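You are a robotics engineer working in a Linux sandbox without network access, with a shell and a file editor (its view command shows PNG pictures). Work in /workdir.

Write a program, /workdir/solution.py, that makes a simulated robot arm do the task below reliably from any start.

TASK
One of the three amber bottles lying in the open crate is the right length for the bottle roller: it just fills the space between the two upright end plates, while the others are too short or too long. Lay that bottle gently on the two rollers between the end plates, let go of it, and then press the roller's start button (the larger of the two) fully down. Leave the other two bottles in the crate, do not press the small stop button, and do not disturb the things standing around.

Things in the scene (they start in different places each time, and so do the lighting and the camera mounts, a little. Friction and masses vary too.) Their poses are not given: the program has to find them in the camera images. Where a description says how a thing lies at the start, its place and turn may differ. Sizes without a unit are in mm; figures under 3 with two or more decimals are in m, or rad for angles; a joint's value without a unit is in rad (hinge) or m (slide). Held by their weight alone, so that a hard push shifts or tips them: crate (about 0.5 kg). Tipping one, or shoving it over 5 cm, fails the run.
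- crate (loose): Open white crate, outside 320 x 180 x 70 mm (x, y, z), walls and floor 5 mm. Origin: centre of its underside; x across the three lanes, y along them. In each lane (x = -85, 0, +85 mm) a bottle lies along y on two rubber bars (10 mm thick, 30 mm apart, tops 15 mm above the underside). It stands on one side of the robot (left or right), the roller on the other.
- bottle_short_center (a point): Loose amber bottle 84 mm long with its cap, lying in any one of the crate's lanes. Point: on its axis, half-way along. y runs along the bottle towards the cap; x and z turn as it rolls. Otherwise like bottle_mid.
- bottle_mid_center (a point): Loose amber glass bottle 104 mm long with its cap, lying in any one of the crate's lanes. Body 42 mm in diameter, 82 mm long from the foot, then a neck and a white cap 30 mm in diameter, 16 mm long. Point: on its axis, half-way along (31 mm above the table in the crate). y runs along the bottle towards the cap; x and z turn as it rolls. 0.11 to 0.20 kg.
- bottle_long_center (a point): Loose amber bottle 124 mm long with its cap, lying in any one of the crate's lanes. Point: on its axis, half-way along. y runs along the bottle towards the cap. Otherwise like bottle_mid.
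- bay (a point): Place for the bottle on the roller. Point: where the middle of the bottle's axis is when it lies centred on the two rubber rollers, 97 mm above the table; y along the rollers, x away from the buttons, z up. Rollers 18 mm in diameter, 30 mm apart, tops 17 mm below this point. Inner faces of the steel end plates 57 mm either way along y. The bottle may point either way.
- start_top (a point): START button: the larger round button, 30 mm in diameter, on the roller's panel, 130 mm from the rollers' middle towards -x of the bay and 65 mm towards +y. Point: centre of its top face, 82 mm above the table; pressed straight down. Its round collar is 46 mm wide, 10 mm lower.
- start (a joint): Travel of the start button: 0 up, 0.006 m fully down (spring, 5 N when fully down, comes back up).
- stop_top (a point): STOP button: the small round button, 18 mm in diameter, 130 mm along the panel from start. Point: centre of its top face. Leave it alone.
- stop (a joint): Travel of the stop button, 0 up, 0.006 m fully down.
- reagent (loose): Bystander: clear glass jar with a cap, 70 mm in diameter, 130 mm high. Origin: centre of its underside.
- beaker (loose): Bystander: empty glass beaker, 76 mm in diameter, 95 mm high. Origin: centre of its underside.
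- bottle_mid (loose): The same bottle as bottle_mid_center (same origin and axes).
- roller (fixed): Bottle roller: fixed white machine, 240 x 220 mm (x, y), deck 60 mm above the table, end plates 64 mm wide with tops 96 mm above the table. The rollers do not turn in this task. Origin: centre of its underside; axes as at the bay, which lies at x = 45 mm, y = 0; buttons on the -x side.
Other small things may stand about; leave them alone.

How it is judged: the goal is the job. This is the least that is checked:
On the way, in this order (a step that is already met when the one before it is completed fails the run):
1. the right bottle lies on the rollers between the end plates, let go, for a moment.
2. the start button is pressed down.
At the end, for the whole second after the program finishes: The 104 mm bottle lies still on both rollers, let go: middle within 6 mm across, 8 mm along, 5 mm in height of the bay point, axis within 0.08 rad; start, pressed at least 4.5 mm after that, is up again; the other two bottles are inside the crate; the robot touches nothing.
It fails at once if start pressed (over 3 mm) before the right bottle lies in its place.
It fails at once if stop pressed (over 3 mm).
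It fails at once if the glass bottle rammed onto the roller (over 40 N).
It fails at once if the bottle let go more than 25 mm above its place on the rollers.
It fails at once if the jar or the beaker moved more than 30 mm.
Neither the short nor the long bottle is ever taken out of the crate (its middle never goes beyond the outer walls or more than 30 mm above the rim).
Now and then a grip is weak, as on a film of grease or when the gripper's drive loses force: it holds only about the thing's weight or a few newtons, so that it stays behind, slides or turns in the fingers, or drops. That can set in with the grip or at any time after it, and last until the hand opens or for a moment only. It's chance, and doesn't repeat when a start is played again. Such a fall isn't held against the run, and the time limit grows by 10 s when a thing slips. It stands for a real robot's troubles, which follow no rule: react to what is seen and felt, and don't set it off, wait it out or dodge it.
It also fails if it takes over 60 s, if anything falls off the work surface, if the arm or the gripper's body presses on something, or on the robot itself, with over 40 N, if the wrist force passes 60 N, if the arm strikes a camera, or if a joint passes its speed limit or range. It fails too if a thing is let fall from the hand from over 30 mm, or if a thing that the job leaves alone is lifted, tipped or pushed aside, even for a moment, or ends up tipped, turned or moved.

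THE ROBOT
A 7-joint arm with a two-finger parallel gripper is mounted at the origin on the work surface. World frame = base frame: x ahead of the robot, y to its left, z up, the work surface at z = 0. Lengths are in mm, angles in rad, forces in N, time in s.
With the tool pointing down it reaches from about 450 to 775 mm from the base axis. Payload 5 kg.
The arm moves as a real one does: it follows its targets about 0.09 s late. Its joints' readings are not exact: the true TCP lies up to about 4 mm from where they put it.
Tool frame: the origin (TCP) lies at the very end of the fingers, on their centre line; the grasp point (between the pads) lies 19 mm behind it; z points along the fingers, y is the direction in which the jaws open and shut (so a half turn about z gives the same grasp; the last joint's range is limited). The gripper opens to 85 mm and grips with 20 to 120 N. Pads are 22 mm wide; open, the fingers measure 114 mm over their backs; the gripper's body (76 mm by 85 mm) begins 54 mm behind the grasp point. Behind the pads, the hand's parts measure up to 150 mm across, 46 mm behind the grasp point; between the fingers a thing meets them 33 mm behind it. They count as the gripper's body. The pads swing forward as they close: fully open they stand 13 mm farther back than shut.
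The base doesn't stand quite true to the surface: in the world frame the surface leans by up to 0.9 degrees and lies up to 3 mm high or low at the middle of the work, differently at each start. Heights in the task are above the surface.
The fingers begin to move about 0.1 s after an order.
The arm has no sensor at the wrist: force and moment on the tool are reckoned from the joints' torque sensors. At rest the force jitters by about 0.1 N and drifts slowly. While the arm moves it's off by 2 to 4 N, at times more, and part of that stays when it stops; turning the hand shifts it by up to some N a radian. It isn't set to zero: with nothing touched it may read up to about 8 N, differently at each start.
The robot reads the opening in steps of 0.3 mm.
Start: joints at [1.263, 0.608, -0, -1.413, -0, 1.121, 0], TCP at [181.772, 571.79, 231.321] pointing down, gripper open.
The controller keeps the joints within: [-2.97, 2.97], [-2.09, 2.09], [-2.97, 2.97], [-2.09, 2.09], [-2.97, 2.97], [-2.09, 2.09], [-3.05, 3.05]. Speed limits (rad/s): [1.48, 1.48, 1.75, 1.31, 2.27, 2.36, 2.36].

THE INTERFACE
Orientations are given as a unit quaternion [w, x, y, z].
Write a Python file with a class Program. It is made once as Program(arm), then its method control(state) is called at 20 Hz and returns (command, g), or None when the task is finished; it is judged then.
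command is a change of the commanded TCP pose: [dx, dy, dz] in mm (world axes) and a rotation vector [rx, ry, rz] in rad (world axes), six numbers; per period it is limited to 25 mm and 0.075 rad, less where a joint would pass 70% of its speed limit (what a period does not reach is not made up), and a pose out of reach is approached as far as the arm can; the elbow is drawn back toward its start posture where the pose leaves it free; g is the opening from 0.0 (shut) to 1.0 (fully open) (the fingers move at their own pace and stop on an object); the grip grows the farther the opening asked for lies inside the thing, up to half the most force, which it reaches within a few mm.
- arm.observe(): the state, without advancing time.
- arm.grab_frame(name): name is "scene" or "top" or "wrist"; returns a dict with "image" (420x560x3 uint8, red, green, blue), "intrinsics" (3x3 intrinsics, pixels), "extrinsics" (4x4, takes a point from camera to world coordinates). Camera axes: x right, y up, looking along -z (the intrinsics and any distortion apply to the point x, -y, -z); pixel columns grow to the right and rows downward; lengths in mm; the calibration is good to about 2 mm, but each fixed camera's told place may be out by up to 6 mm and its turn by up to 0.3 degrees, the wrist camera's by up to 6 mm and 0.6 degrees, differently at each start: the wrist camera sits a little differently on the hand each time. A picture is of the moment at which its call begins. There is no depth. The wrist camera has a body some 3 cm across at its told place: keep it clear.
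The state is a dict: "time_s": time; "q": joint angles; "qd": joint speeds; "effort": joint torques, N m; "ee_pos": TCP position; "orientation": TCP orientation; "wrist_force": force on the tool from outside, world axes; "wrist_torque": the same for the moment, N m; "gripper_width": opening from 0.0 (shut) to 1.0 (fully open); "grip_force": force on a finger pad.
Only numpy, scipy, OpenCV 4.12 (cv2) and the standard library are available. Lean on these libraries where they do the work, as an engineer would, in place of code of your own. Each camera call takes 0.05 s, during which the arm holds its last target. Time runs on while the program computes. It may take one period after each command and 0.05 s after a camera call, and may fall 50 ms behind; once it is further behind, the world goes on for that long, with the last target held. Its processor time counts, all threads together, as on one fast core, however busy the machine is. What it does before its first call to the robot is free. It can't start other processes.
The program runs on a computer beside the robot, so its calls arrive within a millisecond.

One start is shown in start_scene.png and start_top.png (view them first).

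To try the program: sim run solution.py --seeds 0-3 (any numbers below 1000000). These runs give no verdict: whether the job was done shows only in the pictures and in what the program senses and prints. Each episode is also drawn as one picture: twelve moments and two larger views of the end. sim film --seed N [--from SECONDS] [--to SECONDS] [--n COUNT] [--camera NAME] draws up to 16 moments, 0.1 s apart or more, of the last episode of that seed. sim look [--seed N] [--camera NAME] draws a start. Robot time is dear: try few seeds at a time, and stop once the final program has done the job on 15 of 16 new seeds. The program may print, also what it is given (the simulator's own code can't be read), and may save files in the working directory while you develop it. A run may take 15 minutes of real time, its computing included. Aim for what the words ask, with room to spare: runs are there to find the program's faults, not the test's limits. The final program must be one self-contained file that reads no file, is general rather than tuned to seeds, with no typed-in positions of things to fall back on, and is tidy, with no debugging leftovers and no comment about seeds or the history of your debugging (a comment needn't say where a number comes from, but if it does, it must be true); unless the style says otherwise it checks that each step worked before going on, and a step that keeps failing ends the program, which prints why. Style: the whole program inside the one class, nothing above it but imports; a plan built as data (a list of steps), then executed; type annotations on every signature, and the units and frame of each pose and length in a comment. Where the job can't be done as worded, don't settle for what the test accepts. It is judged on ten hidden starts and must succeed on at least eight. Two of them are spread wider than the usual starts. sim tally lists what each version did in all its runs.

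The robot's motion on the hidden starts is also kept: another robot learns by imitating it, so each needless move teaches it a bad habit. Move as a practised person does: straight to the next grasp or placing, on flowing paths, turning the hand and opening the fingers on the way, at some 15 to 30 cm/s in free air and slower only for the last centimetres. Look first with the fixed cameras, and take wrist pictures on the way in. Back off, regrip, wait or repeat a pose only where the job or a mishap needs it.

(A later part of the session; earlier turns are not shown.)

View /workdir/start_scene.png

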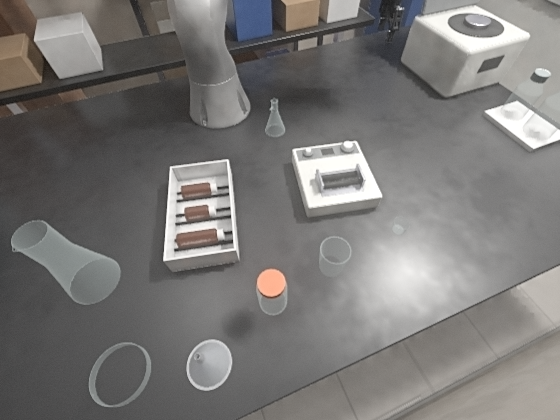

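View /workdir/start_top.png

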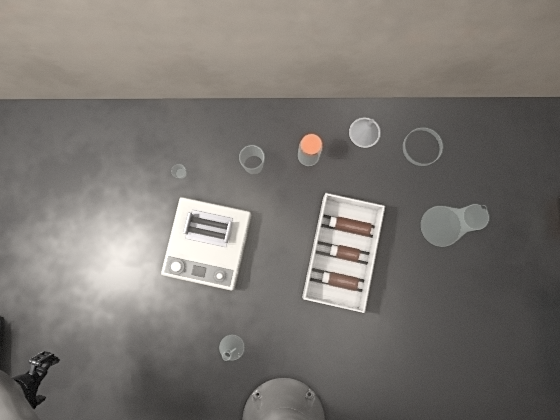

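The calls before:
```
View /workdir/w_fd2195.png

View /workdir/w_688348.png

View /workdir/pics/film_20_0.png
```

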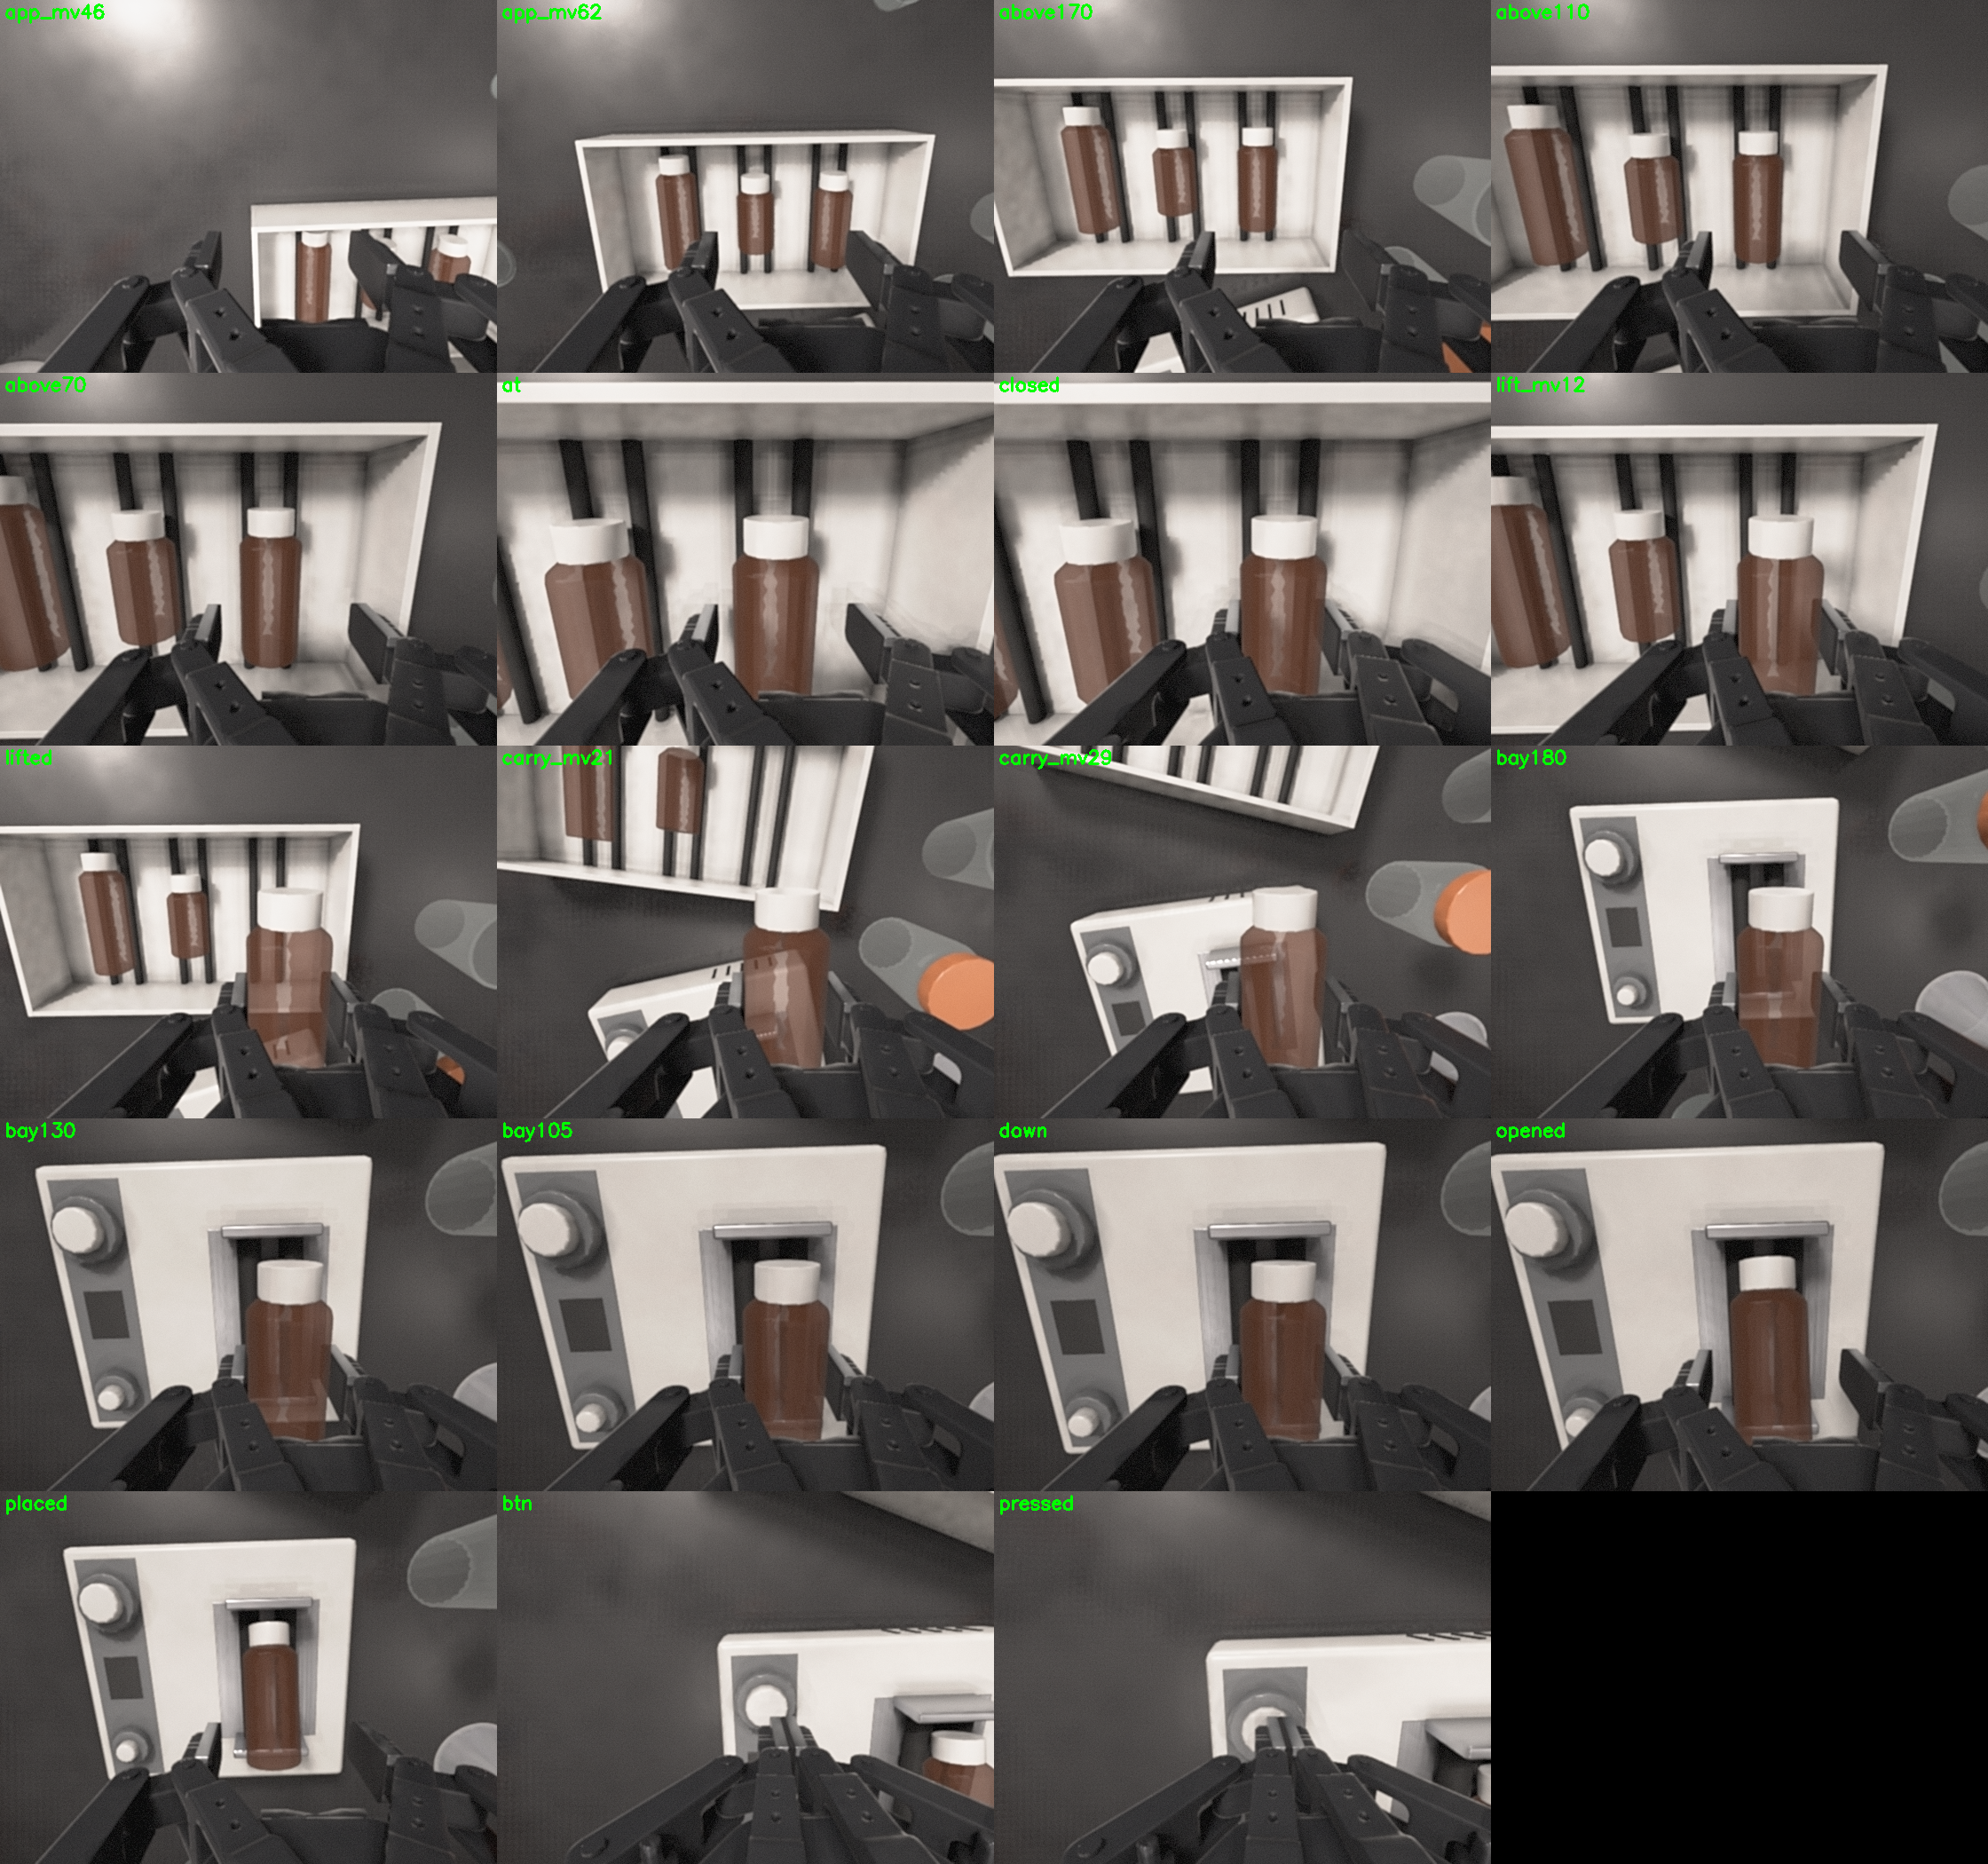

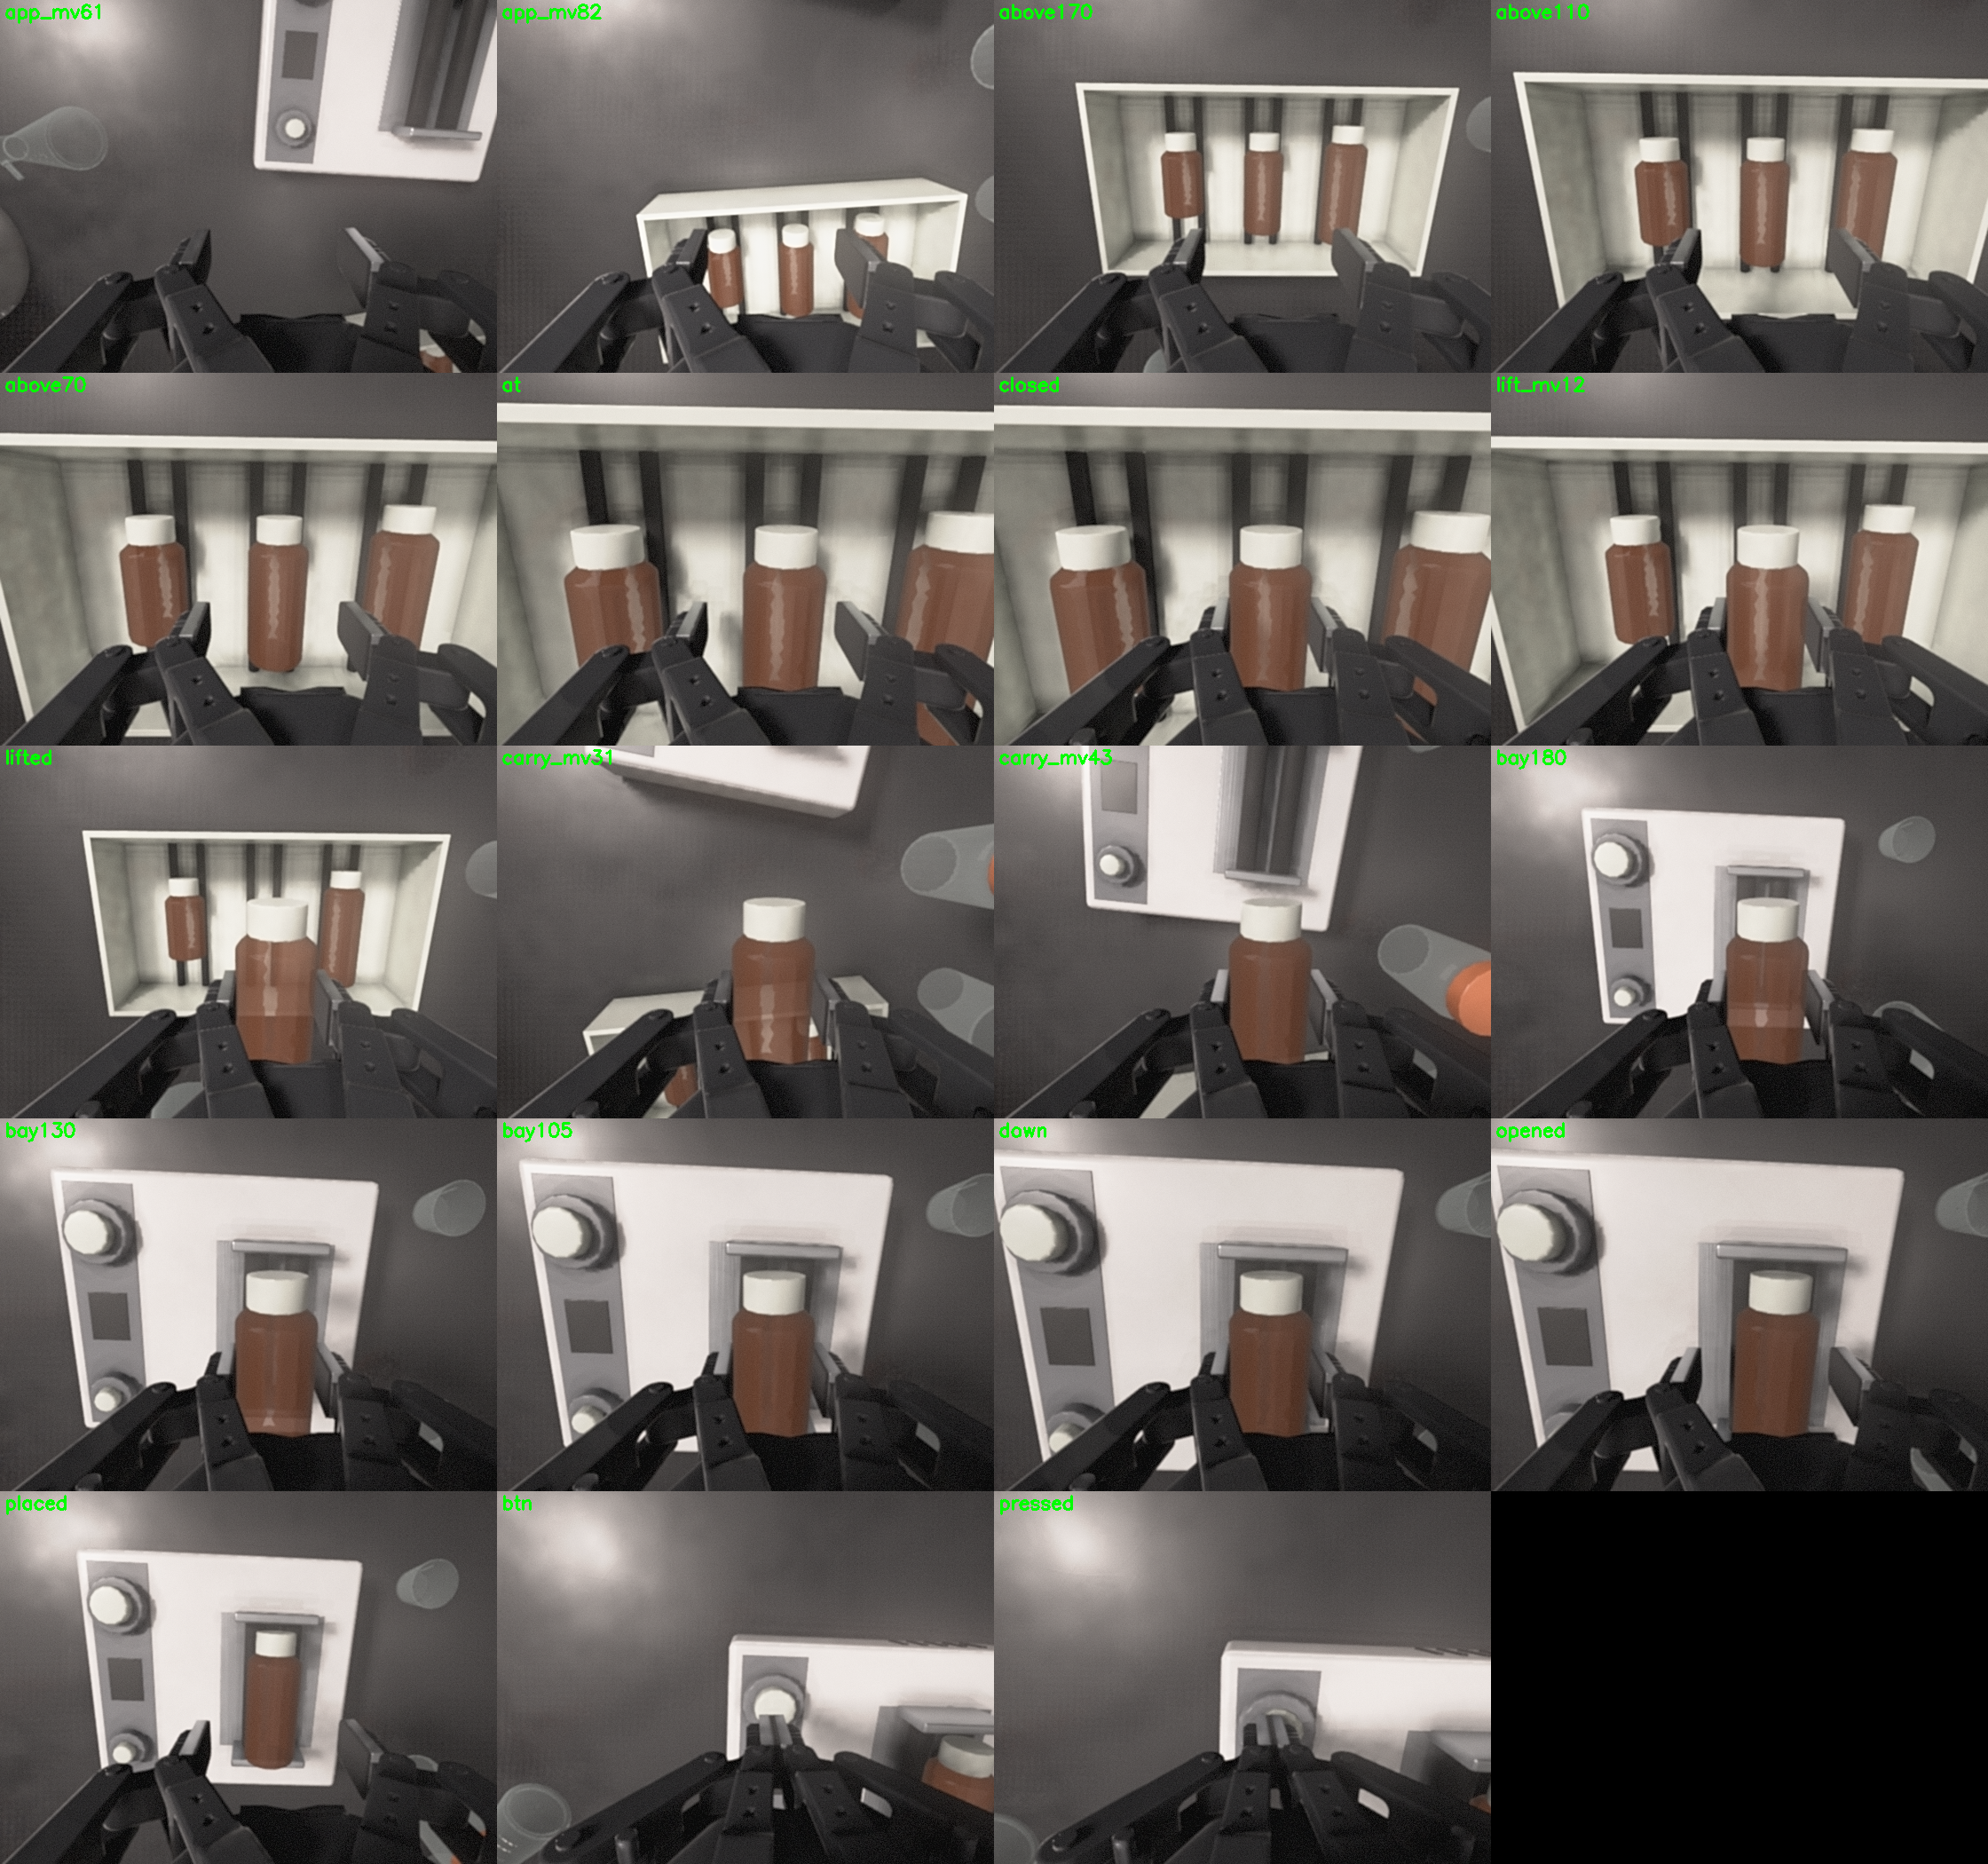

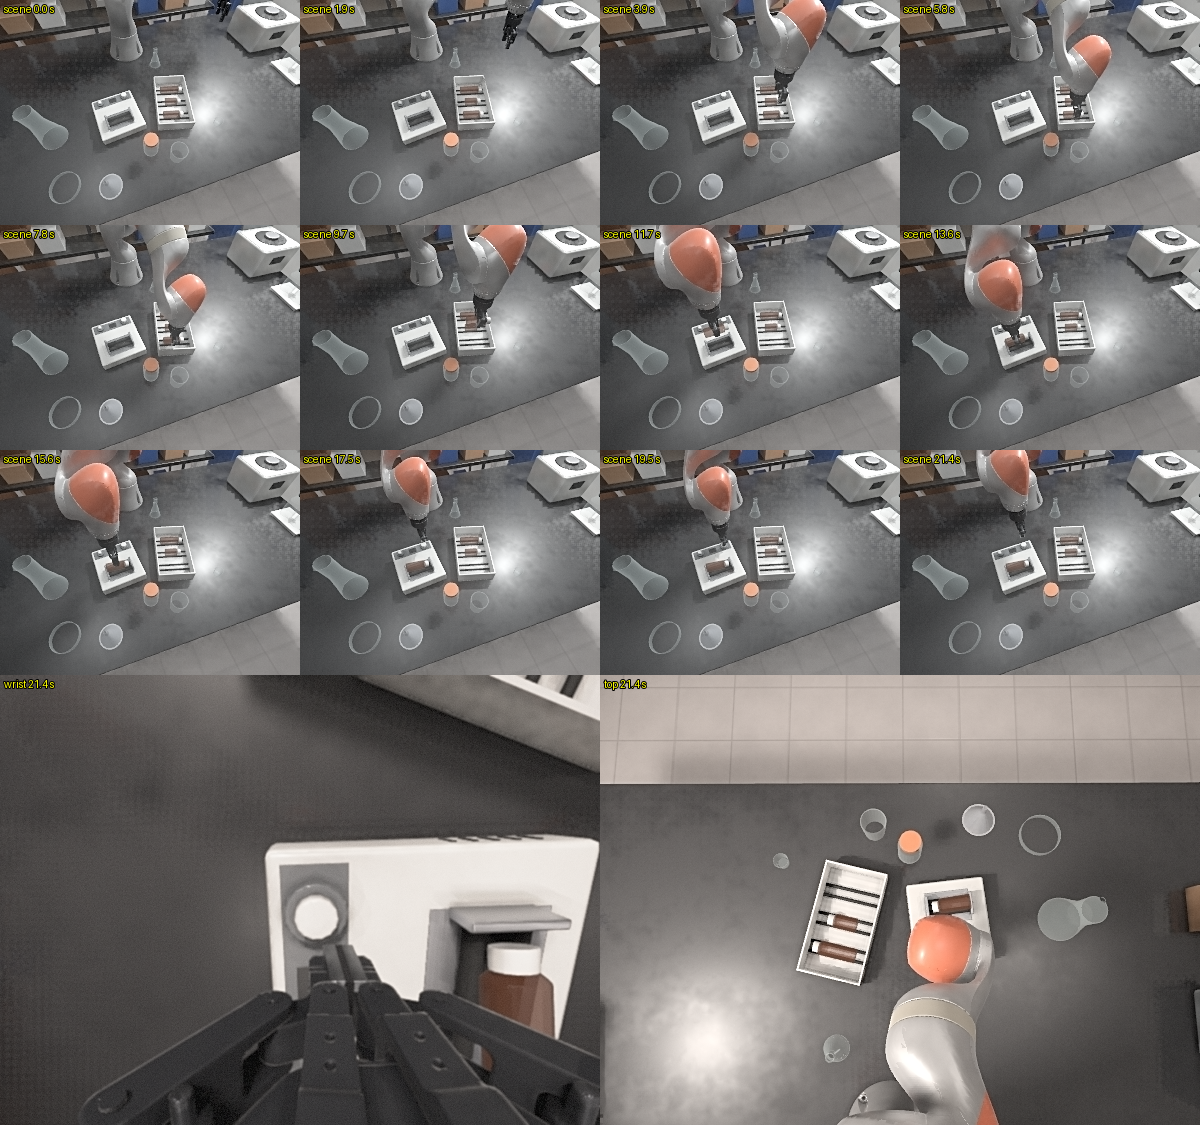

